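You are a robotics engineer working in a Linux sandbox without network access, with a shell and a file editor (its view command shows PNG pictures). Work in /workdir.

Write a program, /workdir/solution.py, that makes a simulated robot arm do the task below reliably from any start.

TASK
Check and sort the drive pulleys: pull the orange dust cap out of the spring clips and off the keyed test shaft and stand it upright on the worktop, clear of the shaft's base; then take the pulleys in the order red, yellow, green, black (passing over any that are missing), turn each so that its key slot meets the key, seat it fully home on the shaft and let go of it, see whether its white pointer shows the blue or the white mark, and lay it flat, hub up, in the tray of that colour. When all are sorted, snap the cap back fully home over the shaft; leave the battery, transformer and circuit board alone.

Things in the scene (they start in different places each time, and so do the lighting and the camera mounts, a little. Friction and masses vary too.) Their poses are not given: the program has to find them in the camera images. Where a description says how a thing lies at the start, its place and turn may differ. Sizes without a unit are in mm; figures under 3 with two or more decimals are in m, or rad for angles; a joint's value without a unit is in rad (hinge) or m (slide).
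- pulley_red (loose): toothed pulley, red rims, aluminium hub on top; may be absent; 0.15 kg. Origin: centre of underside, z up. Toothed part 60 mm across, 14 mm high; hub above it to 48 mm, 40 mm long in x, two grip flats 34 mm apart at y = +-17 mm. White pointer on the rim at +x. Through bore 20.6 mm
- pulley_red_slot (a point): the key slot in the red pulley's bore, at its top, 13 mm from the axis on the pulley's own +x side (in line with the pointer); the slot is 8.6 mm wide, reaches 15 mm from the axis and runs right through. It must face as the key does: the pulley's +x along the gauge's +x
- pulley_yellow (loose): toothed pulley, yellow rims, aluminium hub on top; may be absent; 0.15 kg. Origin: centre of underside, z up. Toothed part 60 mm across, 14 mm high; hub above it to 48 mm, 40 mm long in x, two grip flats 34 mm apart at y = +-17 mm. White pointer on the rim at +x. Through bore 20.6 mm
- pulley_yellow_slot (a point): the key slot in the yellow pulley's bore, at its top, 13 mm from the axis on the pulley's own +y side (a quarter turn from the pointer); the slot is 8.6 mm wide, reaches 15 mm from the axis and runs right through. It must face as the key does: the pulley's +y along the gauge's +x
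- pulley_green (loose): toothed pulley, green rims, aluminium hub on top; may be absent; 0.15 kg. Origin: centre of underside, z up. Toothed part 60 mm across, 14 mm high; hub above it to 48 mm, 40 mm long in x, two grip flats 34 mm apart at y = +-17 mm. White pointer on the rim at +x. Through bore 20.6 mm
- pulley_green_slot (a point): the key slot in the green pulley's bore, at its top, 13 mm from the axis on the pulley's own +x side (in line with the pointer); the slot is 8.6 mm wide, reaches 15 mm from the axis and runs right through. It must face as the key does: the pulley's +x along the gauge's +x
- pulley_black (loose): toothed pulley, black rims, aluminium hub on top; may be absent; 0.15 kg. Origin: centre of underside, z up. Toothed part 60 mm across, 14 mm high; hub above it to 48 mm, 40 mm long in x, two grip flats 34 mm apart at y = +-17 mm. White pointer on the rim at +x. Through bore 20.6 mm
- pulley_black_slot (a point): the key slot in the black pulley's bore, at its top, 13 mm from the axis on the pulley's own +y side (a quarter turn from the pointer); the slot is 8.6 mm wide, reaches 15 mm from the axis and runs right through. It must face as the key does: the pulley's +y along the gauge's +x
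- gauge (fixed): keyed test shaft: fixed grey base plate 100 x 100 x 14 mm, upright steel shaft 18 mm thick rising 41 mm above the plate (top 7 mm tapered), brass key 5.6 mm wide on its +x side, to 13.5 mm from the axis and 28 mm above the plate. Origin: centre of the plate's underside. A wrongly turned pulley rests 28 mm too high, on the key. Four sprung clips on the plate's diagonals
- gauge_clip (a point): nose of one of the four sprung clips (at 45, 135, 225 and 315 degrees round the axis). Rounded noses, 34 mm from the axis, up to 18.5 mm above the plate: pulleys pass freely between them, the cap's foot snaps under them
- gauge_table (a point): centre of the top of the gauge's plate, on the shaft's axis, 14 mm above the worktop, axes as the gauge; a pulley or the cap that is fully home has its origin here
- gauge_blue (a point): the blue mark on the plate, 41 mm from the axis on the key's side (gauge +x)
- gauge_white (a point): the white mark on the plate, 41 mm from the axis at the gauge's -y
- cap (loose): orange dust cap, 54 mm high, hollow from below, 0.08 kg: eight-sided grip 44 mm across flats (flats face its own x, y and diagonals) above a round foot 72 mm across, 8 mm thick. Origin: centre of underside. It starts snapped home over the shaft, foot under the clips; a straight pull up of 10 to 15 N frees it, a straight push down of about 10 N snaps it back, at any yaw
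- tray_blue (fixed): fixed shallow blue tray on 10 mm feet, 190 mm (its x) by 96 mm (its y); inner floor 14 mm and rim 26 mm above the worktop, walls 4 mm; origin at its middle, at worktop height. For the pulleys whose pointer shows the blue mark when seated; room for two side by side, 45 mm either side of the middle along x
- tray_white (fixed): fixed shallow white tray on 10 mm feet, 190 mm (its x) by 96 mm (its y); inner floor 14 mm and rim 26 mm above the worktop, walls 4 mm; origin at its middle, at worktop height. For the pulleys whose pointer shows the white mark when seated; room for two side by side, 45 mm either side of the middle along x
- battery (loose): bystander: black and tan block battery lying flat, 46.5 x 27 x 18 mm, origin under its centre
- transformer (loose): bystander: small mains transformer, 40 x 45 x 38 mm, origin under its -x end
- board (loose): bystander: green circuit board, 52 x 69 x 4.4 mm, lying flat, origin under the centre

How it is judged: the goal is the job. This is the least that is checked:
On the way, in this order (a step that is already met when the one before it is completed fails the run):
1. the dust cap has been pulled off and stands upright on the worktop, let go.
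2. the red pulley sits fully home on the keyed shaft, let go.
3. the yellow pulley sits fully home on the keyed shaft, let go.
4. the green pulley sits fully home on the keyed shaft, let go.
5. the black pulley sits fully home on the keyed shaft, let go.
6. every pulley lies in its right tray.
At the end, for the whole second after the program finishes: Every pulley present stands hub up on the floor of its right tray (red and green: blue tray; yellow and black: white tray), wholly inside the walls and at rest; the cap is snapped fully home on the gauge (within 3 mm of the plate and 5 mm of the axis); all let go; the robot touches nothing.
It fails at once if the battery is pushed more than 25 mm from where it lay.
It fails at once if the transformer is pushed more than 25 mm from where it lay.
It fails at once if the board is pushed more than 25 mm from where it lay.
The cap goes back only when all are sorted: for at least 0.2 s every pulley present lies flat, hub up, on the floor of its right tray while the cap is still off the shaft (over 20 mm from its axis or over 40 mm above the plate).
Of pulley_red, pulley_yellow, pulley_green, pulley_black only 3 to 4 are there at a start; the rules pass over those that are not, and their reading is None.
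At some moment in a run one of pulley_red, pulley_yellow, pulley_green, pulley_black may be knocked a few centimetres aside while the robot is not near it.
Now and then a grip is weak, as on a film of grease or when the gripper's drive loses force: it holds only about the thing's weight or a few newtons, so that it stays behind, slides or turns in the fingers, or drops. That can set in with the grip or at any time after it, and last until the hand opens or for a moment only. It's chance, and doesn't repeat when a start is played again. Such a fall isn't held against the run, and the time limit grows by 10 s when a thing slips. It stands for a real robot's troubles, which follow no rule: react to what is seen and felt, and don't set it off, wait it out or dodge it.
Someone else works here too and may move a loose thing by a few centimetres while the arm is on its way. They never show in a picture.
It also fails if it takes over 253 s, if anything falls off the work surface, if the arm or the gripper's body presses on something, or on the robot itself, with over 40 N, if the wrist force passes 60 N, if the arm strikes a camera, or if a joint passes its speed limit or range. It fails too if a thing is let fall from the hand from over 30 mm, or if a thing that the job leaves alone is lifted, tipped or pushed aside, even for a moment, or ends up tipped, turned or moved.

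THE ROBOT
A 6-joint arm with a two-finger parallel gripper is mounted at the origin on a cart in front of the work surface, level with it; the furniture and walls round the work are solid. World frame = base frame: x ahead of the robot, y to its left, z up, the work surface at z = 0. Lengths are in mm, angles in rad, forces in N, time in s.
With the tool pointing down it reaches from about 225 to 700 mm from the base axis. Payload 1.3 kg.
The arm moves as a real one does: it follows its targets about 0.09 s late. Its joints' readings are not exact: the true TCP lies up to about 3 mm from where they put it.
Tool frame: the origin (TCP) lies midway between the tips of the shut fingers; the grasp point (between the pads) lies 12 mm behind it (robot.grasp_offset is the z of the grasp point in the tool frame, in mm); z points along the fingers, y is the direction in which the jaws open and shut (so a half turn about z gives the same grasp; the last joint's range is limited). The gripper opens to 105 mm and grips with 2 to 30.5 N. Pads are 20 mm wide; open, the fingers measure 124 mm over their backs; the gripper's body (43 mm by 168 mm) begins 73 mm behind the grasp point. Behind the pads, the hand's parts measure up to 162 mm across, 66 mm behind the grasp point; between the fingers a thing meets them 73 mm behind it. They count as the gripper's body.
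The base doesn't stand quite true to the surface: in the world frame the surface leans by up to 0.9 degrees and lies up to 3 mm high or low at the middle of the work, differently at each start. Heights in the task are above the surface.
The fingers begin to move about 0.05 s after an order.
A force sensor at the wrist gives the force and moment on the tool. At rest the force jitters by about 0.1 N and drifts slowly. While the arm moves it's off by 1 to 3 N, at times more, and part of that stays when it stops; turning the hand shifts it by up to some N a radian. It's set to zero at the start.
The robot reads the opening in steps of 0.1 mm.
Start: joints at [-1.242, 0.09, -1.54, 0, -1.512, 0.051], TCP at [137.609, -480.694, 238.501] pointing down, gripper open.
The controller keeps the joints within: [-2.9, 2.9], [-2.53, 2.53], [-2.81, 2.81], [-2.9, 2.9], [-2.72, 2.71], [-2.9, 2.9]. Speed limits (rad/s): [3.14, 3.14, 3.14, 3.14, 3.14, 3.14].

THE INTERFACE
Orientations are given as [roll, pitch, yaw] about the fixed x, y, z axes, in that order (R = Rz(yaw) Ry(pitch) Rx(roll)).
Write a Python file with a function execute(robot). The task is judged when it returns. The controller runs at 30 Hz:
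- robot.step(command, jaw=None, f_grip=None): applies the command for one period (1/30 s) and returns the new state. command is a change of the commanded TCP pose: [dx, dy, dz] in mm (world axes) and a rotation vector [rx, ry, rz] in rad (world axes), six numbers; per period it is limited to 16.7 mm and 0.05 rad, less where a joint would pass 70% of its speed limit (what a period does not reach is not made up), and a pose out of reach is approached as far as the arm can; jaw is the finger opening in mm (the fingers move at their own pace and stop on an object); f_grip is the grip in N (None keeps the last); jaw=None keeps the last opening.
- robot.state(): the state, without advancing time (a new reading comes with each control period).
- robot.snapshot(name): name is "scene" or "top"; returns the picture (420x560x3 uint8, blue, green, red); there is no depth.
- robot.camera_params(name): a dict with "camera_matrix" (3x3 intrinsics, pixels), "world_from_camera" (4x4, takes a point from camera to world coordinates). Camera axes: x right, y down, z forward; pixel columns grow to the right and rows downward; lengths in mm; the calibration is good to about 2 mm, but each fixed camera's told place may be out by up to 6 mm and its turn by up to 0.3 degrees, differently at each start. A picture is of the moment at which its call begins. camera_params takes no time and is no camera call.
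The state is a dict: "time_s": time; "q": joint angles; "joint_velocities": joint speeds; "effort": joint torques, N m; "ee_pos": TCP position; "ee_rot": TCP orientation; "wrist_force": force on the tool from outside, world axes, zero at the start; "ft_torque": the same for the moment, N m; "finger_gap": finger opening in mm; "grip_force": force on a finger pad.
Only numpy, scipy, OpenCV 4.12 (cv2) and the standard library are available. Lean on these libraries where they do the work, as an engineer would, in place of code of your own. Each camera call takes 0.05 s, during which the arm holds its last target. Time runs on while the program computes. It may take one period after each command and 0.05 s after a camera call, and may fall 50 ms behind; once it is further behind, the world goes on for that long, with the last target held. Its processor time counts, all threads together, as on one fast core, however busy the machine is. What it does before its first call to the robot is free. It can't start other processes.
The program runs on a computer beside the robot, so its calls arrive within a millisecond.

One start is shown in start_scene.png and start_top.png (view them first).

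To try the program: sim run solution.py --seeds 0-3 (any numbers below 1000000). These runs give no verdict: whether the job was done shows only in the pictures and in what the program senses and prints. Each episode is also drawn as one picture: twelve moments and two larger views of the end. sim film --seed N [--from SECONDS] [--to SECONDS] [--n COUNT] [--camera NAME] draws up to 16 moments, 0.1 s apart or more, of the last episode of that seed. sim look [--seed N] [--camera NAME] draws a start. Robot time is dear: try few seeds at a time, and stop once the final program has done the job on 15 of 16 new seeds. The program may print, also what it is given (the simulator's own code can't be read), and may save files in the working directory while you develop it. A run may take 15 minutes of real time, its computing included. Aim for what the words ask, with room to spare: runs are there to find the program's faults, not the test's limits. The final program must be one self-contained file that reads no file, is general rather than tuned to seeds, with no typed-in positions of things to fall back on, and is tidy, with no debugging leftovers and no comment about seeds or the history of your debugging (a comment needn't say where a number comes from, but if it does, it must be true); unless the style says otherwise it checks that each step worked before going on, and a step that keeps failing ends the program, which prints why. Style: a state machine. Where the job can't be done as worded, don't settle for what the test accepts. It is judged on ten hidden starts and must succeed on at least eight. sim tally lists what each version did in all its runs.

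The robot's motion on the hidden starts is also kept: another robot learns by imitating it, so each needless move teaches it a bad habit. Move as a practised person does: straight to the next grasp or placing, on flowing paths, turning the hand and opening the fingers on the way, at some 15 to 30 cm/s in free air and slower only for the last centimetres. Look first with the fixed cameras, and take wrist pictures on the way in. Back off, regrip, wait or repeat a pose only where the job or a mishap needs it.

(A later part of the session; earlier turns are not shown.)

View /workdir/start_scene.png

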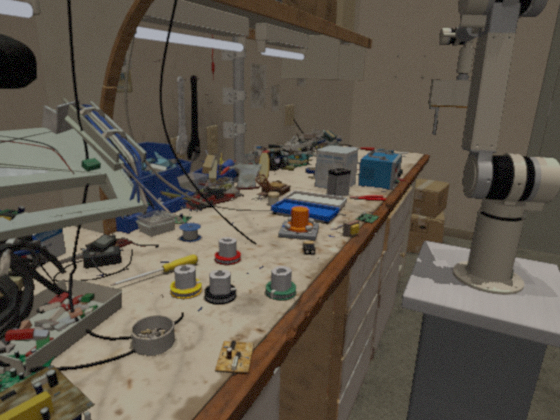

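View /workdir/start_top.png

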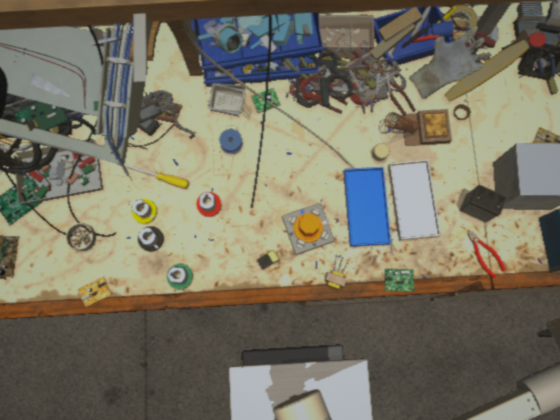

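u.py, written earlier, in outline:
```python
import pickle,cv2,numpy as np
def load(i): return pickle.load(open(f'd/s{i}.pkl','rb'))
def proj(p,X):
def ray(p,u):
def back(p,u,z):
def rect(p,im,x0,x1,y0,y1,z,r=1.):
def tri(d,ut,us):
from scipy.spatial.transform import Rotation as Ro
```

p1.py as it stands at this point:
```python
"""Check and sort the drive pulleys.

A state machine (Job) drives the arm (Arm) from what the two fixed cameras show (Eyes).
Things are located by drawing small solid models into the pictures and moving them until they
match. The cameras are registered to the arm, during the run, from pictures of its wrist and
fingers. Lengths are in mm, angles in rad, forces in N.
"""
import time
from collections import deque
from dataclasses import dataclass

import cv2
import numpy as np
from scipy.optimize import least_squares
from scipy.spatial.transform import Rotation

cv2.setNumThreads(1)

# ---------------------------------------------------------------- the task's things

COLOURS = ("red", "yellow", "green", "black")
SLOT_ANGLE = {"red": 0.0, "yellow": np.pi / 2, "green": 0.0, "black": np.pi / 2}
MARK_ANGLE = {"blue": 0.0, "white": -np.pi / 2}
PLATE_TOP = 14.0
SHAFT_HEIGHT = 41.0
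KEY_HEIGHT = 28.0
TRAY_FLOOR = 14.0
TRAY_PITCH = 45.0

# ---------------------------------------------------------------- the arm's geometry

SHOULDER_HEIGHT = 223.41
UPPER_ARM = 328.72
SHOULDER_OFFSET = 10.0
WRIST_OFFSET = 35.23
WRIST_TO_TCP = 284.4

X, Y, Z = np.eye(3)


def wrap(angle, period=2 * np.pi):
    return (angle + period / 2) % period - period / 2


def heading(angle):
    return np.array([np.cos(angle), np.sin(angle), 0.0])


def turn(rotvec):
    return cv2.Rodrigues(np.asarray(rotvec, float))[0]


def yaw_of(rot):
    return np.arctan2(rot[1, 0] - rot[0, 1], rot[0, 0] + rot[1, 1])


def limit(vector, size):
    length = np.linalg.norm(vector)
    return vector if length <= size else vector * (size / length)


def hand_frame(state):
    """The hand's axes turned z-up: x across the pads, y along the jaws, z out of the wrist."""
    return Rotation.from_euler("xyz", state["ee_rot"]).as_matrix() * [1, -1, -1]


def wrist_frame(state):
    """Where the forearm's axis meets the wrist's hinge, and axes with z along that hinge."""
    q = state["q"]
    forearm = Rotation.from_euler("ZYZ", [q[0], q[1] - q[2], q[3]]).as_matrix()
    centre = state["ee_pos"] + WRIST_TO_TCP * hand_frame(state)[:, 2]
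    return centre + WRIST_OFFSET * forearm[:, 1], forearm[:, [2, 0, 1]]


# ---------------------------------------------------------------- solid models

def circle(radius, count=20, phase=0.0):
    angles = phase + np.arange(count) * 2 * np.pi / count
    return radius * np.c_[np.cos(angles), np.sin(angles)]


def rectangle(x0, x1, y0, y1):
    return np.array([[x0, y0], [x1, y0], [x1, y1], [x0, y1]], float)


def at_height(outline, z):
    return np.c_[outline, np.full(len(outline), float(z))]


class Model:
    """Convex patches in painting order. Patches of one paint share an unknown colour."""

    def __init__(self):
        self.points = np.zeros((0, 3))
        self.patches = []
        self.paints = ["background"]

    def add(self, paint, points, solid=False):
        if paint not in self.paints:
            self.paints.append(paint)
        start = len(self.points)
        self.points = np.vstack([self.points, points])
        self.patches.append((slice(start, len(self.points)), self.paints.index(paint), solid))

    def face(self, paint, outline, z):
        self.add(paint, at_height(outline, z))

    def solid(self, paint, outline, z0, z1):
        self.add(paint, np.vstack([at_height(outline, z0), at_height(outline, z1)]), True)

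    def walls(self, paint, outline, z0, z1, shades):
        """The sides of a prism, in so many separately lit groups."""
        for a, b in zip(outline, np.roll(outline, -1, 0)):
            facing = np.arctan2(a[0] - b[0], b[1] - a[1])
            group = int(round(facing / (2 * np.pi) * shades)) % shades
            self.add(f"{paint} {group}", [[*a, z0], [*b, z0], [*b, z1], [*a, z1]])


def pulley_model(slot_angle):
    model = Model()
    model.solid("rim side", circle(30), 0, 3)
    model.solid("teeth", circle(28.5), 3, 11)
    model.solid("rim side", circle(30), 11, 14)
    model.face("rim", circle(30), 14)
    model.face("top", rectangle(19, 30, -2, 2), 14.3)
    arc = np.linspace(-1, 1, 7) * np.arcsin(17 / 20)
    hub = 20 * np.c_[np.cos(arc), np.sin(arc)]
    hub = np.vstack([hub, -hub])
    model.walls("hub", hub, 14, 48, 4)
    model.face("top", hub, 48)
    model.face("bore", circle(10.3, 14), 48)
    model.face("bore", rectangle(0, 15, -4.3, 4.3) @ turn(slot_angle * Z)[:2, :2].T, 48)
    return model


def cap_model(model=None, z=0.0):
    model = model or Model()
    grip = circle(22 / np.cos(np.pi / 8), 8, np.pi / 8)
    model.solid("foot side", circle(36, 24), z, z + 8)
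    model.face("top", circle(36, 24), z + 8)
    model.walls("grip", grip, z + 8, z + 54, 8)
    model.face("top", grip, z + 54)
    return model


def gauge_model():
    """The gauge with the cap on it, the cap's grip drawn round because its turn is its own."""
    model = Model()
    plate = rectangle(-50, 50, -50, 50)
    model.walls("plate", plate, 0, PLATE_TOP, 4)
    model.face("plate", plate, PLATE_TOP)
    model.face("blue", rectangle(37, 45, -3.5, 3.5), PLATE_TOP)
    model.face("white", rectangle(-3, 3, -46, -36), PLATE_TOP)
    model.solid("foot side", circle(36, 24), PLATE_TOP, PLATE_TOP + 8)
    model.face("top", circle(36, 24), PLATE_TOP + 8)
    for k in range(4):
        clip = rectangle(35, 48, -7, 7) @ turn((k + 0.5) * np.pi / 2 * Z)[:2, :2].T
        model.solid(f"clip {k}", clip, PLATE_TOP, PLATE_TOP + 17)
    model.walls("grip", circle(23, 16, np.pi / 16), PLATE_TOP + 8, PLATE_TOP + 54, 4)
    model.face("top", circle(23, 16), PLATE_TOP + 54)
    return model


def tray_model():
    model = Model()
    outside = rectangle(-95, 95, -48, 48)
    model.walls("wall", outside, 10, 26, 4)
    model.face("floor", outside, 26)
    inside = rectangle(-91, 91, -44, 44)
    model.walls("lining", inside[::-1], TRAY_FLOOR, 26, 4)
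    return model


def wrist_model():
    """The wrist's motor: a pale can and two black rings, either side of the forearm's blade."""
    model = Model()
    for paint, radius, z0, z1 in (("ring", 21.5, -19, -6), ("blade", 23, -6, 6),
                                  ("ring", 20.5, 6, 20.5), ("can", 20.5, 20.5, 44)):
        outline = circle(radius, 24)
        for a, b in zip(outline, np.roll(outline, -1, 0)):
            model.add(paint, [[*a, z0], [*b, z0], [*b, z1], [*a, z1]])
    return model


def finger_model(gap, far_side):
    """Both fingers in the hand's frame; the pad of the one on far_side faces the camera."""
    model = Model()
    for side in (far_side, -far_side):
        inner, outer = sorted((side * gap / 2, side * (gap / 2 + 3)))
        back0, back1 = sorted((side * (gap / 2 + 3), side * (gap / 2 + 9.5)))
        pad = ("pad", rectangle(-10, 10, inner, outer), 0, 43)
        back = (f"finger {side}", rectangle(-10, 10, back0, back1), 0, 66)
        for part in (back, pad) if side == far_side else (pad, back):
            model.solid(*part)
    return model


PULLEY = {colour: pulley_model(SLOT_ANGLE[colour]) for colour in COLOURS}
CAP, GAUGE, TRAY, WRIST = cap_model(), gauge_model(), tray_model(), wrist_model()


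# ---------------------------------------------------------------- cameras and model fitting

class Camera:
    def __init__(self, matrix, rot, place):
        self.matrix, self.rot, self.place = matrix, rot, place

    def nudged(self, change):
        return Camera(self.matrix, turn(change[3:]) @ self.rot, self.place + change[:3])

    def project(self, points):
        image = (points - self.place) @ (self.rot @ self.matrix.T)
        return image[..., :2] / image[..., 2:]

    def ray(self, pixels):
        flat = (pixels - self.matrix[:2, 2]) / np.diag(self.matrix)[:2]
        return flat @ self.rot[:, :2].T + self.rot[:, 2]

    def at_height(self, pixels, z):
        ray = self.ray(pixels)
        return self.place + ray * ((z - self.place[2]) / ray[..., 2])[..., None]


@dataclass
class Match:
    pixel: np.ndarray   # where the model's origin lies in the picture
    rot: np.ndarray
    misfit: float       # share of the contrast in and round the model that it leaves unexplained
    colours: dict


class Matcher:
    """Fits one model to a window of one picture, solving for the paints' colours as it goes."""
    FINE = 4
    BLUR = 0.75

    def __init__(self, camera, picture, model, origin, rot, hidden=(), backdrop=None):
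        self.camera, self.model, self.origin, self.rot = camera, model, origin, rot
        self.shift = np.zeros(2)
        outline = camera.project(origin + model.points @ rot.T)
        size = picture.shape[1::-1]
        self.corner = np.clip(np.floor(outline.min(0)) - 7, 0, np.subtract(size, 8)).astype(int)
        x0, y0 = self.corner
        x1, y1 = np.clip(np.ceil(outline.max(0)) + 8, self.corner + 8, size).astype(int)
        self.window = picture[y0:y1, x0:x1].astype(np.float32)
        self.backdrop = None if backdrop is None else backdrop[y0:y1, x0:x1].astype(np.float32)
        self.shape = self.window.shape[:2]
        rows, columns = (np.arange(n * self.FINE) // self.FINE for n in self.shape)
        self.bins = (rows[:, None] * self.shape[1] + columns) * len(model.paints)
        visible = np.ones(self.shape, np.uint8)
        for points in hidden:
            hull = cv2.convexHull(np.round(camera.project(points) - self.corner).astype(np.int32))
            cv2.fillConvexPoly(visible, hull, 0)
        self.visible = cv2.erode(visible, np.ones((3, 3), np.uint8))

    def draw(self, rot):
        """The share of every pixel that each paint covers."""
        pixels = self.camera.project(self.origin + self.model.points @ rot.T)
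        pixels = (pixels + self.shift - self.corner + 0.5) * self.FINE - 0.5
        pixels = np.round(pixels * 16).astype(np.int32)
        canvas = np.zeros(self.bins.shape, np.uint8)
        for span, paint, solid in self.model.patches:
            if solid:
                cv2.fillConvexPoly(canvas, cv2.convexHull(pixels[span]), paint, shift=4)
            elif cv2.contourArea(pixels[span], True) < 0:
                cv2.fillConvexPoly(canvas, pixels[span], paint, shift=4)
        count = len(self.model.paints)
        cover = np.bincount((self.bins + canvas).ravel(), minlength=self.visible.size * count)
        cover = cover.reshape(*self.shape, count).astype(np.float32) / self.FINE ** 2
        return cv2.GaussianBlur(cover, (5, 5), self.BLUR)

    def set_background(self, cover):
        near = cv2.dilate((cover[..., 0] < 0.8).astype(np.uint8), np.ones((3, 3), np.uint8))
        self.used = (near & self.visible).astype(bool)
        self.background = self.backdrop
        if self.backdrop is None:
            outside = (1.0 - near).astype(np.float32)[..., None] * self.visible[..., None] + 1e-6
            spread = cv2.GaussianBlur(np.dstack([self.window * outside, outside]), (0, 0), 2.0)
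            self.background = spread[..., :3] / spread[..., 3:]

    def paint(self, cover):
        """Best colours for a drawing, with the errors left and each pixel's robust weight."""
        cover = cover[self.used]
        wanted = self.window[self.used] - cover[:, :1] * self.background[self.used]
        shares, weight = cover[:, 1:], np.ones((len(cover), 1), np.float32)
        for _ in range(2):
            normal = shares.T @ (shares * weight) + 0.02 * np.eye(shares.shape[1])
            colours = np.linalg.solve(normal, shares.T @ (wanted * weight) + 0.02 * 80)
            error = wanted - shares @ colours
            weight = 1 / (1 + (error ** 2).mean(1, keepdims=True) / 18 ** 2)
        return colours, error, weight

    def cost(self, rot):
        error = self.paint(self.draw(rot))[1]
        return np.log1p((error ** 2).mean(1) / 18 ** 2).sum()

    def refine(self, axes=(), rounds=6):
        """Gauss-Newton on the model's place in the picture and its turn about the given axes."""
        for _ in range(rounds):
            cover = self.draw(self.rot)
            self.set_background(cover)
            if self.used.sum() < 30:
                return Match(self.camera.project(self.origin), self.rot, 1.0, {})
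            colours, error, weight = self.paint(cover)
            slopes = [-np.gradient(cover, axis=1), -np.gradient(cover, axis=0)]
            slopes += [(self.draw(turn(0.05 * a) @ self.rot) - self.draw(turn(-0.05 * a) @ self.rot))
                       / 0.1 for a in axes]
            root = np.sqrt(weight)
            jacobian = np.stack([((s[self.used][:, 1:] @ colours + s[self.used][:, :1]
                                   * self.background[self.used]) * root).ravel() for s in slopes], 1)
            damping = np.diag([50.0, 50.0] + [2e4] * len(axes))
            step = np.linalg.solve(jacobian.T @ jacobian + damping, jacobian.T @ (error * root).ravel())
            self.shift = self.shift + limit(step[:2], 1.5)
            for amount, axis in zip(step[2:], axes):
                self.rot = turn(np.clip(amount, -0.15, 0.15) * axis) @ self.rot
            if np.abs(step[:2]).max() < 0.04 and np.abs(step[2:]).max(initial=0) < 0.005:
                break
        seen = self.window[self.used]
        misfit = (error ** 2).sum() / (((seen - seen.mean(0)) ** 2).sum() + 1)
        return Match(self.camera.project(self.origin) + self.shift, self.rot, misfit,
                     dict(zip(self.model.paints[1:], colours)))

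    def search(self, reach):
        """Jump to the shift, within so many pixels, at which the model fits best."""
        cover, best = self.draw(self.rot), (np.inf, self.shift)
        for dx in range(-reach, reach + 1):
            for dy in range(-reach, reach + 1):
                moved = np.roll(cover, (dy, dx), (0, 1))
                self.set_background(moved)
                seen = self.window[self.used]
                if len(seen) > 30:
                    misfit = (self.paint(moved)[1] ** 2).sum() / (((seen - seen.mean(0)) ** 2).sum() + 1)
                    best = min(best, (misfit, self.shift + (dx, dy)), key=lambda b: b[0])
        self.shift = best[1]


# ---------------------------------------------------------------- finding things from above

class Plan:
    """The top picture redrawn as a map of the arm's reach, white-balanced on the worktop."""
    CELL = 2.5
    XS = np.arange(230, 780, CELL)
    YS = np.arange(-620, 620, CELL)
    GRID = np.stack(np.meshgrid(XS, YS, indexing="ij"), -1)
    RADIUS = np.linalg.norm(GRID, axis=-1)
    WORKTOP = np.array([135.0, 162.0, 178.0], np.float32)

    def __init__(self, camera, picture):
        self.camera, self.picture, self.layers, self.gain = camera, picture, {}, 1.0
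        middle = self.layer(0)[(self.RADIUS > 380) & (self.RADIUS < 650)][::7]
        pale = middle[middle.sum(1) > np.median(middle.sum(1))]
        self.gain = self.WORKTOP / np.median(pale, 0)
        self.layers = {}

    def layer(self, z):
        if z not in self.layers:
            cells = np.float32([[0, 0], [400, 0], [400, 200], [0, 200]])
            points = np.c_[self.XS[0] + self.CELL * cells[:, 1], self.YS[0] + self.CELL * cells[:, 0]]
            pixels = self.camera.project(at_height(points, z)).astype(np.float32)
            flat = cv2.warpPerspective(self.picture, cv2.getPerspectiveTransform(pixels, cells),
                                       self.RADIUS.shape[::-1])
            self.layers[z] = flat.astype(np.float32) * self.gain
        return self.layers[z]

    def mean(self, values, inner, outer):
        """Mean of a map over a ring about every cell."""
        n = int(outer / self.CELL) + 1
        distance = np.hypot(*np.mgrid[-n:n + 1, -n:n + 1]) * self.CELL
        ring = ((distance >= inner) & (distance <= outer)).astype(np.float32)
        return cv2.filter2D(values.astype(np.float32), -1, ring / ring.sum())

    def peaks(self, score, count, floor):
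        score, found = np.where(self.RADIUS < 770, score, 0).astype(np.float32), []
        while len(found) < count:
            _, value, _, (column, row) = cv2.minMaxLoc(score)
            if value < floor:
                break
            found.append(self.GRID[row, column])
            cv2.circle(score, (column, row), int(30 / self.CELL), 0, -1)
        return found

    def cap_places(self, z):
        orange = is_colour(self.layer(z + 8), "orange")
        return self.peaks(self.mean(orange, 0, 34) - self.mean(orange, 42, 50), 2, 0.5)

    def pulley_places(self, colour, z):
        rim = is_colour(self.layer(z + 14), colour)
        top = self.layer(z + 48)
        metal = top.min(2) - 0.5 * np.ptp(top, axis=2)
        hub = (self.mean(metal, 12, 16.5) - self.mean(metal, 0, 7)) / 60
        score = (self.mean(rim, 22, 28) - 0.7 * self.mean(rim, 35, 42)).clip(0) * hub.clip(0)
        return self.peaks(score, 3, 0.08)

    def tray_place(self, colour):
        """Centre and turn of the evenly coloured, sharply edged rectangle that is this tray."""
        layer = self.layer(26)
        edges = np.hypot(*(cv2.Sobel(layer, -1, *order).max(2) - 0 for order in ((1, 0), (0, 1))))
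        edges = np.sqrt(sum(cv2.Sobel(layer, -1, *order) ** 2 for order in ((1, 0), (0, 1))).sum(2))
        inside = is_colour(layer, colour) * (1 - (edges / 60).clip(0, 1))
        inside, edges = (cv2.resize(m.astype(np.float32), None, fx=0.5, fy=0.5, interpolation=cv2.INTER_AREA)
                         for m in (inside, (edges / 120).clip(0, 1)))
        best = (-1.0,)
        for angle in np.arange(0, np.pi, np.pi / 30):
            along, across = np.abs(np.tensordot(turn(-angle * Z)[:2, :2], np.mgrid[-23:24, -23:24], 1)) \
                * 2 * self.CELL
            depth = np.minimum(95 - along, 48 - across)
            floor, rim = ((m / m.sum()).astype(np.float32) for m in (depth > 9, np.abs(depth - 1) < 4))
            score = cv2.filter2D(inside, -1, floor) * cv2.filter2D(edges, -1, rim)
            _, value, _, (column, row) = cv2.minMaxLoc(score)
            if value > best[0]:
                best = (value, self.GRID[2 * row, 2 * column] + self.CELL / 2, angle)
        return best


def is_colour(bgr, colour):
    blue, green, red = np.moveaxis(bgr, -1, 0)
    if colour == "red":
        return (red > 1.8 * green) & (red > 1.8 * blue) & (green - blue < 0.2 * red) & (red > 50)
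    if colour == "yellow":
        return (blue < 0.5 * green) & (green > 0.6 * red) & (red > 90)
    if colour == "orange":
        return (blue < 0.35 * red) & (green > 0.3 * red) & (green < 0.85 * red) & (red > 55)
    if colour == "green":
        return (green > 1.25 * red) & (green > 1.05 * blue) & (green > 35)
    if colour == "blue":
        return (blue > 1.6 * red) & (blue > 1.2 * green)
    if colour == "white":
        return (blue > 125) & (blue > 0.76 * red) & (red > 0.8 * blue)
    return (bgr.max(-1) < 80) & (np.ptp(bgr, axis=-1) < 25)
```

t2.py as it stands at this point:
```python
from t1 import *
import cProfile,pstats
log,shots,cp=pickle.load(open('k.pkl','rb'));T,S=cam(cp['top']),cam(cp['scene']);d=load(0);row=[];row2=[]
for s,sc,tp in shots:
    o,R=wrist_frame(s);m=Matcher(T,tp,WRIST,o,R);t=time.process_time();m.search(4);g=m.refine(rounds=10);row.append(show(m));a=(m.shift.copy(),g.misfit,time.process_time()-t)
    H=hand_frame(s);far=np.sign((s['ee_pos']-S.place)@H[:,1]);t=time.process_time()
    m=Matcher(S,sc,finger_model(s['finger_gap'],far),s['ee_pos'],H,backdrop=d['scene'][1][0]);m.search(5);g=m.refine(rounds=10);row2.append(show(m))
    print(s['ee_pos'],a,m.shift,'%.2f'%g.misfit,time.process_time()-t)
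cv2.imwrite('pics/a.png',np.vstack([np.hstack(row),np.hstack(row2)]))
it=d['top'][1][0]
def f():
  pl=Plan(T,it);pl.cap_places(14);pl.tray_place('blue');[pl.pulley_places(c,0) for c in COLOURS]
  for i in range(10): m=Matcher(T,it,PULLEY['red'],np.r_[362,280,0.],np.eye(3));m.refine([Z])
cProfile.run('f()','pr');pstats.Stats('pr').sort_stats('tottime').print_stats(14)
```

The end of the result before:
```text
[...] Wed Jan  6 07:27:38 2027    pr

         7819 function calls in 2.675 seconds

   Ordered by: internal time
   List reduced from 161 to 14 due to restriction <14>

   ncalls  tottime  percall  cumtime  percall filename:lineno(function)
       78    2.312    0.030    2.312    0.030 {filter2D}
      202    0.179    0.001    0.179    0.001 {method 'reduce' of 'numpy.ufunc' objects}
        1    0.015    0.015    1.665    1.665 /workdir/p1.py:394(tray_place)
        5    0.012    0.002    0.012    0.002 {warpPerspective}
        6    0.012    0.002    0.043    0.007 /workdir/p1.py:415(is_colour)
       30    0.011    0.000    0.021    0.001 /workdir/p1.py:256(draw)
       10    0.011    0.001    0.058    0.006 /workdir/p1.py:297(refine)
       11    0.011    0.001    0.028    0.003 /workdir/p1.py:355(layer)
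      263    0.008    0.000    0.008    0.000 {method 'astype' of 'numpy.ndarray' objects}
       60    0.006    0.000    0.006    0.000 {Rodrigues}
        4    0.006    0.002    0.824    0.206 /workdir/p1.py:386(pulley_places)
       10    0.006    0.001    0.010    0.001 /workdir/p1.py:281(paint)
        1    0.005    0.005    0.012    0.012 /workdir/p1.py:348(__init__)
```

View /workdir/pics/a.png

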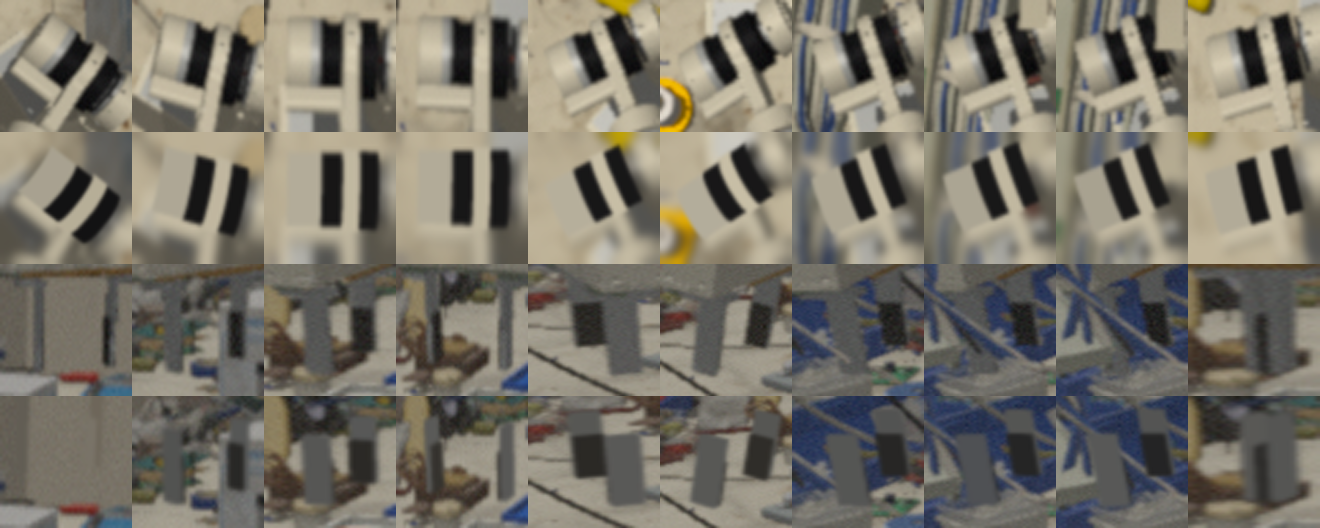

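```bash
cd /workdir; python3 - <<'E'
s=open('p1.py').read()
s=s[:s.index('# ---------------------------------------------------------------- finding things from above')]
s=s.replace("import time\n","").replace("from scipy.optimize","from scipy import fft\nfrom scipy.optimize")
s=s.replace('''    model.face("top", rectangle(19, 30, -2, 2), 14.3)
''','''    model.face("top", rectangle(19, 30, -2, 2), 14.3)
    model.add("top", [[30, -2, 9], [30, 2, 9], [30, 2, 14.3], [30, -2, 14.3]])
''')
a=s.index("    def search(self")
s=s[:a]+'''    def search(self, across, down):
        """Jump to the best fitting of the given whole-pixel shifts."""
        cover, best = self.draw(self.rot), (np.inf, self.shift)
        for dx in across:
            for dy in down:
                moved = np.roll(cover, (dy, dx), (0, 1))
                self.set_background(moved)
                if self.used.sum() > 30:
                    trial = (self.misfit(self.paint(moved)[1]), self.shift + (dx, dy))
                    best = min(best, trial, key=lambda b: b[0])
        self.shift = best[1]

    def misfit(self, error):
        seen = self.window[self.used]
        return (error ** 2).sum() / (((seen - seen.mean(0)) ** 2).sum() + 1)


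def best_turn(matchers, angles):
    """The turn about its own axis at which a model fits all the given pictures best."""
    for matcher in matchers:
        matcher.set_background(matcher.draw(matcher.rot))
    return min(angles, key=lambda a: sum(m.cost(m.rot @ turn(a * Z)) for m in matchers))


'''
s=s.replace('''        seen = self.window[self.used]
        misfit = (error ** 2).sum() / (((seen - seen.mean(0)) ** 2).sum() + 1)
        return Match(self.camera.project(self.origin) + self.shift, self.rot, misfit,''','''        return Match(self.camera.project(self.origin) + self.shift, self.rot, self.misfit(error),''')
s=s.replace("hidden=(), backdrop=None):","hidden=(), backdrop=None, margin=7):").replace("outline.min(0)) - 7","outline.min(0)) - margin").replace("outline.max(0)) + 8,","outline.max(0)) + margin + 1,")
open('p1.py','w').write(s)
E
cat > p2.py <<'E'
# ---------------------------------------------------------------- finding things from above

CELL = 2.5
GRID = np.stack(np.meshgrid(200 + CELL * np.arange(240), -600 + CELL * np.arange(512), indexing="ij"), -1)
RADIUS = np.linalg.norm(GRID, axis=-1)
OFFSETS = np.stack(np.meshgrid(*(fft.fftfreq(n, 1 / n) * CELL for n in RADIUS.shape), indexing="ij"), -1)
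WORKTOP = np.array([135, 162, 178], np.float32)


def kernel(mask):
    """Spectrum of the filter that averages a map over this mask about every cell."""
    return fft.rfft2((mask / mask.sum()).astype(np.float32))


def ring(inner, outer):
    distance = np.linalg.norm(OFFSETS, axis=-1)
    return kernel((distance >= inner) & (distance <= outer))


def tray_kernels(angle):
    along, across = np.moveaxis(np.abs(OFFSETS @ turn(angle * Z)[:2, :2]), -1, 0)
    depth = np.minimum(95 - along, 48 - across)
    return kernel(depth > 9), kernel(np.abs(depth - 1) < 4)


def spectrum(values):
    return fft.rfft2(values.astype(np.float32))


def filtered(values, weights):
    return fft.irfft2(spectrum(values) * weights)


CAP_FOOT = ring(0, 34) - ring(42, 50)
CAP_BERTH = ring(0, 50)
PULLEY_RIM = ring(22, 28) - 0.7 * ring(35, 42)
PULLEY_HUB = ring(12, 16.5) - ring(0, 7)
TRAY_TURNS = {angle: tray_kernels(angle) for angle in np.arange(24) * np.pi / 24}


def is_colour(bgr, colour):
    blue, green, red = np.moveaxis(bgr, -1, 0)
    if colour == "red":
        return (red > 1.8 * green) & (red > 1.8 * blue) & (green - blue < 0.2 * red) & (red > 40)
    if colour == "yellow":
        return (blue < 0.5 * green) & (green > 0.55 * red) & (red > 60)
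    if colour == "orange":
        return (blue < 0.35 * red) & (green > 0.3 * red) & (green < 0.85 * red) & (red > 55)
    if colour == "green":
        return (green > 1.2 * red) & (green > 1.05 * blue) & (green > 25)
    if colour == "blue":
        return (blue > 1.6 * red) & (blue > 1.2 * green)
    if colour == "white":
        return (blue > 125) & (blue > 0.76 * red) & (red > 0.8 * blue)
    return (np.maximum(np.maximum(blue, green), red) < 90) & (green < 1.1 * red + 2) & (red < green + 20) \
        & (blue < red + 15)


def peaks(score, count, floor):
    score, found = np.where(RADIUS < 780, score, 0).astype(np.float32), []
    while len(found) < count:
        _, value, _, (column, row) = cv2.minMaxLoc(score)
        if value < floor:
            break
        found.append(GRID[row, column])
        cv2.circle(score, (column, row), int(35 / CELL), 0, -1)
    return found


class Plan:
    """The top picture redrawn as a map of the arm's reach, white-balanced on the worktop."""

    def __init__(self, camera, picture, gain=None):
        self.camera, self.picture, self.gain, self.layers = camera, picture, gain, {}
        if gain is None:
            middle = self.redraw(0)[(RADIUS > 380) & (RADIUS < 650)][::7]
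            brightness = middle.sum(1)
            self.gain = WORKTOP / np.median(middle[brightness > np.median(brightness)], 0)

    def redraw(self, z):
        cells = np.float32([[0, 0], [400, 0], [400, 200], [0, 200]])
        pixels = self.camera.project(at_height(GRID[0, 0] + CELL * cells[:, ::-1], z))
        warp = cv2.getPerspectiveTransform(pixels.astype(np.float32), cells)
        return cv2.warpPerspective(self.picture, warp, RADIUS.shape[::-1]).astype(np.float32)

    def layer(self, z):
        """The map on which things at height z are in their true places."""
        if z not in self.layers:
            self.layers[z] = self.redraw(z) * self.gain
        return self.layers[z]

    def cap_places(self):
        return peaks(filtered(is_colour(self.layer(14), "orange"), CAP_FOOT), 2, 0.45)

    def pulley_places(self, colour):
        rim = filtered(is_colour(self.layer(14), colour), PULLEY_RIM)
        blue, _, red = cv2.split(self.layer(48))
        hub = filtered(blue - 0.5 * np.abs(red - blue), PULLEY_HUB) / 60
        return peaks(rim.clip(0) * hub.clip(0), 3, 0.04)

    def tray_places(self):
        """Centre and turn of the evenly coloured, sharply edged rectangle that is each tray."""
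        layer = self.layer(26)
        edges = np.sqrt((cv2.Sobel(layer, -1, 1, 0) ** 2 + cv2.Sobel(layer, -1, 0, 1) ** 2) @ np.ones(3))
        outlines = spectrum((edges / 120).clip(0, 1))
        floors = {c: spectrum(is_colour(layer, c) * (1 - (edges / 60).clip(0, 1))) for c in MARK_ANGLE}
        best = {}
        for angle, (floor, rim) in TRAY_TURNS.items():
            edged = fft.irfft2(outlines * rim)
            for colour in floors:
                _, value, _, (column, row) = cv2.minMaxLoc(fft.irfft2(floors[colour] * floor) * edged)
                if value > best.get(colour, (0.35,))[0]:
                    best[colour] = (value, GRID[row, column], angle)
        return {colour: found[1:] for colour, found in best.items()}

    def clutter(self):
        """How unlike bare worktop the surroundings of every cell are, from 0 to 1."""
        ratio = np.log((self.layer(0) + 8) / (WORKTOP + 8))
        blue, green, red = cv2.split(ratio)
        odd = np.maximum(np.abs(green) / 0.45, np.maximum(np.abs(blue - red) / 0.3, np.abs(green - red) / 0.15))
        return filtered((odd - 0.6).clip(0, 1), CAP_BERTH)


# ---------------------------------------------------------------- what the cameras know

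@dataclass
class Thing:
    pixel: np.ndarray   # its origin in the top picture, so that it follows the calibration
    height: float       # of its origin above the worktop
    yaw: float


def model_of(name):
    return CAP if name == "cap" else PULLEY[name]


def block(origin, rot, x, y, z):
    return origin + np.array([[a, b, c] for a in x for b in y for c in z]) @ rot.T


def arm_blocks(state):
    """Boxes that enclose the fingers, the hand, the wrist and the forearm."""
    tcp, hand, half = state["ee_pos"], hand_frame(state), state["finger_gap"] / 2
    wrist, axes = wrist_frame(state)
    return [block(tcp, hand, (-10.5, 10.5), (half, half + 10), (-1, 80)),
            block(tcp, hand, (-10.5, 10.5), (-half - 10, -half), (-1, 80)),
            block(tcp, hand, (-23, 23), (-85, 85), (76, 165)),
            block(tcp, hand, (-28, 28), (-28, 28), (165, 310)),
            block(wrist, axes, (-470, 25), (-32, 32), (-35, 46))]


class Eyes:
    """The things' poses, and the correction of both cameras and the worktop's plane."""
    # Expected errors: shift and turn of the top camera, the same for the scene camera,
    # then the worktop's height and its slopes.
    PRIOR = np.array(2 * ([3.5] * 3 + [0.0025] * 3) + [2.5, 0.008, 0.008])

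    def __init__(self, robot):
        self.robot, self.told = robot, {}
        for name in ("top", "scene"):
            params = robot.camera_params(name)
            pose = np.asarray(params["world_from_camera"], float)
            self.told[name] = Camera(np.asarray(params["camera_matrix"], float), pose[:3, :3], pose[:3, 3])
        self.errors = np.zeros(len(self.PRIOR))
        self.top, self.scene, self.plane = self.corrected(self.errors)
        self.landmarks = {"top": [], "scene": []}    # (point on the arm, its pixel)
        self.pairs = []                              # (top pixel, scene pixel, height)
        self.things = {}
        self.gain = self.backdrop = self.clutter = None

    def corrected(self, errors):
        change = errors * self.PRIOR
        return self.told["top"].nudged(change[:6]), self.told["scene"].nudged(change[6:12]), change[12:]

    @staticmethod
    def level(plane, points):
        return plane[0] + (points[..., :2] - (480, 0)) @ plane[1:]

    @classmethod
    def over_plane(cls, camera, plane, pixels, height):
        points = camera.at_height(pixels, np.asarray(height, float))
        return camera.at_height(pixels, height + cls.level(plane, points))

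    def calibrate(self):
        landmarks = {name: [np.array(c) for c in zip(*seen)] for name, seen in self.landmarks.items() if seen}
        top_pixels, scene_pixels, heights = (np.array(c) for c in zip(*self.pairs))

        def residuals(errors):
            top, scene, plane = self.corrected(errors)
            points = self.over_plane(top, plane, top_pixels, heights)
            misses = [(scene.project(points) - scene_pixels) / 0.35]
            for name, (points, pixels) in landmarks.items():
                misses.append(((top if name == "top" else scene).project(points) - pixels) / 0.45)
            misses = np.concatenate(misses).ravel()
            return np.r_[errors, misses / (1 + (misses / 2) ** 2) ** 0.25]

        self.errors = least_squares(residuals, self.errors, method="lm", xtol=1e-2, ftol=1e-3,
                                    diff_step=1e-4).x
        self.top, self.scene, self.plane = self.corrected(self.errors)

    def on_worktop(self, xy, height=0.0):
        return np.r_[xy[:2], height + self.level(self.plane, np.asarray(xy))]

    def lean(self):
        """The rotation vector that takes the vertical to the worktop's normal."""
        return np.array([self.plane[2], -self.plane[1], 0.0])

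    def place(self, name):
        thing = self.things[name]
        return self.over_plane(self.top, self.plane, thing.pixel, thing.height)

    def rot(self, name):
        return turn(self.lean()) @ turn(self.things[name].yaw * Z)

    def put(self, name, point, yaw, height):
        self.things[name] = Thing(self.top.project(self.on_worktop(point, height)), height, yaw)

    def shoot(self, name):
        state = self.robot.state()
        return self.robot.snapshot(name), state

    def in_front(self, camera, point, skip):
        """Outlines of the loose things that may hide this point from the camera."""
        outlines = []
        for name in (*COLOURS, "cap"):
            if name in self.things and name not in skip:
                place = self.place(name)
                if np.linalg.norm(place - camera.place) < np.linalg.norm(point - camera.place) - 20:
                    base, body = (circle(r, 12) for r in ((37, 24) if name == "cap" else (31, 21)))
                    outlines += [place + np.vstack([at_height(outline, 0), at_height(outline, z)])
                                 for outline, z in ((base, 14), (body, 54 if name == "cap" else 49))]
        return outlines

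    def side_matcher(self, picture, name, model, point, rot, state=None, margin=7):
        hidden = self.in_front(self.scene, point, {name, "cap"} if name == "gauge" else {name})
        hidden += arm_blocks(state)[:3] if state else []
        return Matcher(self.scene, picture, model, point, rot, hidden, margin=margin)

    # ---- first look

    def survey(self):
        """Find everything. Returns the names of what must be there but was not found."""
        picture, self.backdrop = self.robot.snapshot("top"), self.robot.snapshot("scene")
        plan = Plan(self.top, picture)
        self.gain, self.clutter = plan.gain, plan.clutter()
        self.find_gauge(plan)
        for colour, (xy, angle) in plan.tray_places().items():
            match = Matcher(self.top, picture, TRAY, np.r_[xy, 0], turn(angle * Z)).refine([Z])
            self.things[f"{colour} tray"] = Thing(match.pixel, 0.0, yaw_of(match.rot))
        for colour in COLOURS:
            self.find(colour, plan)
        missing = [name for name in ("gauge", "blue tray", "white tray") if name not in self.things]
        if sum(colour in self.things for colour in COLOURS) < 3:
            missing.append("at least three pulleys")
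        if not missing:
            self.pair_up()
            self.find_cap_turn(picture)
        return missing

    def find_gauge(self, plan):
        for xy in plan.cap_places():
            matcher = Matcher(self.top, plan.picture, GAUGE, np.r_[xy, 0], np.eye(3))
            for angles in (np.arange(8) * np.pi / 16, np.arange(4) * np.pi / 2):
                matcher.rot = matcher.rot @ turn(best_turn([matcher], angles) * Z)
                match = matcher.refine([Z])
            if match.misfit < 0.4:
                self.things["gauge"] = Thing(match.pixel, 0.0, yaw_of(match.rot))
                self.put("cap", self.place("gauge"), 0.0, PLATE_TOP)
                return

    def pair_up(self):
        """Tie the two cameras together with the things that both of them see."""
        for names in (["gauge"], ["gauge"] + [c for c in COLOURS if c in self.things]):
            pairs = []
            for name in names:
                model = GAUGE if name == "gauge" else PULLEY[name]
                matcher = self.side_matcher(self.backdrop, name, model, self.place(name), self.rot(name), margin=9)
                if not self.pairs:
                    matcher.search(range(-6, 7, 3), range(-6, 7, 3))
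                match = matcher.refine(rounds=10)
                if match.misfit < 0.3 or name == "gauge":
                    pairs.append((self.things[name].pixel, match.pixel, 0.0))
            self.pairs = pairs
            self.calibrate()

    def find_cap_turn(self, picture):
        place = self.place("cap")
        matchers = [Matcher(self.top, picture, CAP, place, np.eye(3)),
                    self.side_matcher(self.backdrop, "cap", CAP, place, np.eye(3))]
        self.things["cap"].yaw = best_turn(matchers, np.arange(15) * np.pi / 60)

    # ---- loose things

    def support(self, point):
        """Height of what lies under this point: a tray's floor, the gauge's plate or the worktop."""
        for name, half in (("blue tray", (95, 48)), ("white tray", (95, 48)), ("gauge", (50, 50))):
            if name in self.things and np.all(np.abs((point - self.place(name)) @ self.rot(name))[:2] < half):
                return PLATE_TOP if name == "gauge" else TRAY_FLOOR
        return 0.0

    def fit_from_above(self, name, picture, xy, hidden=()):
        """Fit an upright pulley or the cap near xy. Returns it, or None if it is not there."""
        height = self.support(self.on_worktop(xy))
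        matcher = Matcher(self.top, picture, model_of(name), self.on_worktop(xy, height), turn(self.lean()), hidden)
        if matcher.refine(rounds=4).misfit > 0.5:
            return None
        angles = np.arange(12) * np.pi / 48 if name == "cap" else np.arange(20) * np.pi / 10
        matcher.rot = matcher.rot @ turn(best_turn([matcher], angles) * Z)
        match = matcher.refine([] if name == "cap" else [Z])
        return Thing(match.pixel, height, yaw_of(match.rot)) if self.looks_like(name, match) else None

    def looks_like(self, name, match):
        if match.misfit > 0.3:
            return False
        if name == "cap":
            return bool(is_colour(match.colours["top"] * self.gain, "orange"))
        top, bore = (match.colours[paint] * self.gain for paint in ("top", "bore"))
        return bool(is_colour(match.colours["rim"] * self.gain, name)) and top[0] > 80 and top[0] > 1.1 * bore[0]

    def find(self, name, plan, hidden=()):
        for xy in plan.cap_places() if name == "cap" else plan.pulley_places(name):
            thing = self.fit_from_above(name, plan.picture, xy, hidden)
            if thing:
                self.things[name] = thing
                return True
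        return False

    def still_there(self, name, picture, state):
        """Is the thing where it was last seen, going by this top picture?"""
        match = Matcher(self.top, picture, model_of(name), self.place(name), self.rot(name),
                        arm_blocks(state)).refine([] if name == "cap" else [Z], rounds=3)
        return (self.looks_like(name, match) and np.linalg.norm(match.pixel - self.things[name].pixel) < 0.5
                and abs(wrap(yaw_of(match.rot) - self.things[name].yaw)) < 0.05)

    def refresh(self, name):
        """Look for a thing from above. Returns whether it was seen."""
        picture, state = self.shoot("top")
        return self.still_there(name, picture, state) or \
            self.find(name, Plan(self.top, picture, self.gain), arm_blocks(state))

    def offset_from_side(self, name):
        """How far, in the scene picture's plane, a thing is from where it should be; inf if unseen."""
        picture, state = self.shoot("scene")
        place = self.place(name)
        matcher = self.side_matcher(picture, name, model_of(name), place, self.rot(name), state)
        match = matcher.refine()
        scale = np.linalg.norm(place - self.scene.place) / self.scene.matrix[0, 0]
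        print("   side", name, (matcher.shift * scale).round(1), round(match.misfit, 2))  # DEV
        return np.linalg.norm(matcher.shift) * scale if match.misfit < 0.4 else np.inf

    def seen_in_hand(self, name, offset, rot):
        """Where the held thing is seen to be, in the hand's frame, given where it should be."""
        picture, state = self.shoot("scene")
        hand = hand_frame(state)
        place = state["ee_pos"] + hand @ offset
        matcher = self.side_matcher(picture, name, model_of(name), place, hand @ rot, state)
        match = matcher.refine([hand[:, 1]])
        slope = np.stack([self.scene.project(place + hand[:, k]) - self.scene.project(place) for k in (0, 2)], 1)
        move = np.linalg.solve(slope.T @ slope / 0.35 ** 2 + np.eye(2) / 1.5 ** 2, slope.T @ matcher.shift / 0.35 ** 2)
        tip = Rotation.from_matrix(hand.T @ match.rot @ rot.T).as_rotvec()[1]
        print("   hand", name, matcher.shift.round(2), move.round(1), round(tip, 3), round(match.misfit, 2))  # DEV
        return move, tip, match.misfit

    def read_mark(self, name):
        picture, state = self.shoot("scene")
        place = self.place("gauge") + PLATE_TOP * Z
        matcher = self.side_matcher(picture, name, PULLEY[name], place, self.rot(name), state)
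        match = matcher.refine()
        print("   seated", name, matcher.shift.round(2), round(match.misfit, 2), [round(matcher.cost(self.rot("gauge") @ turn(a * Z)), 1) for a in MARK_ANGLE.values()])  # DEV

    # ---- the arm as a calibration target

    def sight_wrist(self):
        picture, state = self.shoot("top")
        point, axes = wrist_frame(state)
        matcher = Matcher(self.top, picture, WRIST, point, axes, margin=9)
        if not self.landmarks["top"]:
            matcher.search(range(-6, 7, 3), range(-6, 7, 3))
        match = matcher.refine(rounds=8)
        print("   wrist", matcher.shift.round(2), round(match.misfit, 2))  # DEV
        if match.misfit < 0.25:
            self.landmarks["top"].append((point, match.pixel))
            self.calibrate()

    def sight_fingers(self):
        picture, state = self.shoot("scene")
        point, hand = state["ee_pos"], hand_frame(state)
        model = finger_model(state["finger_gap"], np.sign((point - self.scene.place) @ hand[:, 1]))
        matcher = Matcher(self.scene, picture, model, point, hand, backdrop=self.backdrop)
        match = matcher.refine(rounds=8)
        print("   fingers", matcher.shift.round(2), round(match.misfit, 2))  # DEV
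        if match.misfit < 0.25 and np.linalg.norm(matcher.shift) < 4:
            self.landmarks["scene"].append((point, match.pixel))
            self.calibrate()

    def free_berth(self):
        """A bare spot for the cap: near the gauge, and away from the pulleys, trays and their traffic."""
        gauge = self.place("gauge")[:2]
        distance = np.linalg.norm(GRID - gauge, axis=-1)
        cost = 1500 * self.clutter + distance + 20 * (120 - distance).clip(0)
        cost += 5 * (RADIUS - 670).clip(0) + 5 * (330 - RADIUS).clip(0)
        for name in self.things:
            local = (GRID - self.place(name)[:2]) @ self.rot(name)[:2, :2]
            if name in COLOURS:
                cost += 5 * (125 - np.linalg.norm(local, axis=-1)).clip(0)
            elif name.endswith("tray"):
                cost += 8 * (65 - np.linalg.norm((np.abs(local) - (95, 48)).clip(0), axis=-1)).clip(0)
        toward = (self.scene.place[:2] - gauge) / np.linalg.norm(self.scene.place[:2] - gauge)
        along, across = (GRID - gauge) @ toward, (GRID - gauge) @ (toward[1], -toward[0])
        cost += 1.0 * (75 - np.abs(across)).clip(0) * (along > 0)
        return GRID[np.unravel_index(cost.argmin(), cost.shape)]


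E
cat > t3.py <<'E'
from u import *
import time,sys
exec(open('p1.py').read()+open('p2.py').read())
class Fake:
    def __init__(s,d): s.d=d
    def camera_params(s,n): return s.d[n][0]
    def snapshot(s,n): return s.d[n][1][0]
ims=[]
for i in range(12):
    e=Eyes(Fake(load(i)));t=time.process_time();m=e.survey();t=time.process_time()-t;b=e.free_berth()
    tp,sp,h=(np.array(c) for c in zip(*e.pairs))
    print(i,m,'%.2f'%t,[k[:3] for k in e.things],'capyaw %.0f'%np.degrees(e.things['cap'].yaw),(e.scene.project(e.over_plane(e.top,e.plane,tp,h))-sp).ravel())
    im=rect(load(i)['top'][0],load(i)['top'][1][0],250,780,-400,450,0,1.6)
    f=lambda p:(int((450-p[1])/1.6),int((780-p[0])/1.6))
    cv2.circle(im,f(b),22,(255,0,255),2)
    for k in e.things: cv2.line(im,f(e.place(k)),f(e.place(k)+45*heading(e.things[k].yaw)),(255,255,0),1)
    ims.append(im)
cv2.imwrite('pics/a.png',np.vstack([np.hstack(ims[i*3:i*3+3]) for i in range(4)]))
E
OPENBLAS_NUM_THREADS=1 python3 t3.py
```

View /workdir/pics/a.png

```text
0 [] 1.36 ['gau', 'cap', 'blu', 'whi', 'red', 'yel', 'gre', 'bla'] capyaw 39 [-0.07 -0.06 -0.03  0.07 -0.02  0.11 -0.08 -0.16  0.14 -0.  ]
1 [] 0.98 ['gau', 'cap', 'blu', 'whi', 'red', 'yel', 'gre', 'bla'] capyaw 3 [ 0.21  0.01  0.05  0.05 -0.1   0.01 -0.09  0.01  0.02 -0.11]
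2 [] 1.09 ['gau', 'cap', 'blu', 'whi', 'red', 'yel', 'gre', 'bla'] capyaw 21 [ 0.15 -0.21 -0.06  0.3  -0.02 -0.22]
3 [] 1.21 ['gau', 'cap', 'blu', 'whi', 'red', 'yel', 'gre', 'bla'] capyaw 0 [ 0.04 -0.19  0.11  0.15 -0.27  0.16  0.01 -0.06  0.11 -0.24]
4 [] 1.34 ['gau', 'cap', 'blu', 'whi', 'red', 'yel', 'gre'] capyaw 0 [ 0.64  0.01 -0.27 -0.06]
5 [] 1.32 ['gau', 'cap', 'blu', 'whi', 'red', 'yel', 'gre', 'bla'] capyaw 6 [-0.04  0.03  0.01 -0.07 -0.24  0.1   0.23 -0.01  0.14 -0.07]
6 [] 1.01 ['gau', 'cap', 'blu', 'whi', 'red', 'gre', 'bla'] capyaw 24 [ 0.12  0.   -0.23 -0.05  0.14 -0.03]
7 [] 1.15 ['gau', 'cap', 'blu', 'whi', 'red', 'yel', 'gre', 'bla'] capyaw 12 [-0.21 -0.23 -0.01 -0.12  0.12  0.14]
8 [] 1.04 ['gau', 'cap', 'blu', 'whi', 'red', 'yel', 'gre', 'bla'] capyaw 9 [ 0.27  0.05 -0.17 -0.13]
9 [] 1.19 ['gau', 'cap', 'blu', 'whi', 'red', 'yel', 'gre', 'bla'] capyaw 6 [-0.06 -0.19  0.1   0.07  0.02  0.08 -0.09  0.14 -0.   -0.13]
10 [] 1.16 ['gau', 'cap', 'blu', 'whi', 'red', 'yel', 'gre', 'bla'] capyaw 42 [ 0.64  0.23 -0.22  0.   -0.16 -0.38 -0.01 -0.1 ]
11 [] 1.26 ['gau', 'cap', 'blu', 'whi', 'yel', 'gre', 'bla'] capyaw 6 [ 0.   -0.06  0.04  0.08  0.05 -0.03 -0.06 -0.01]
```

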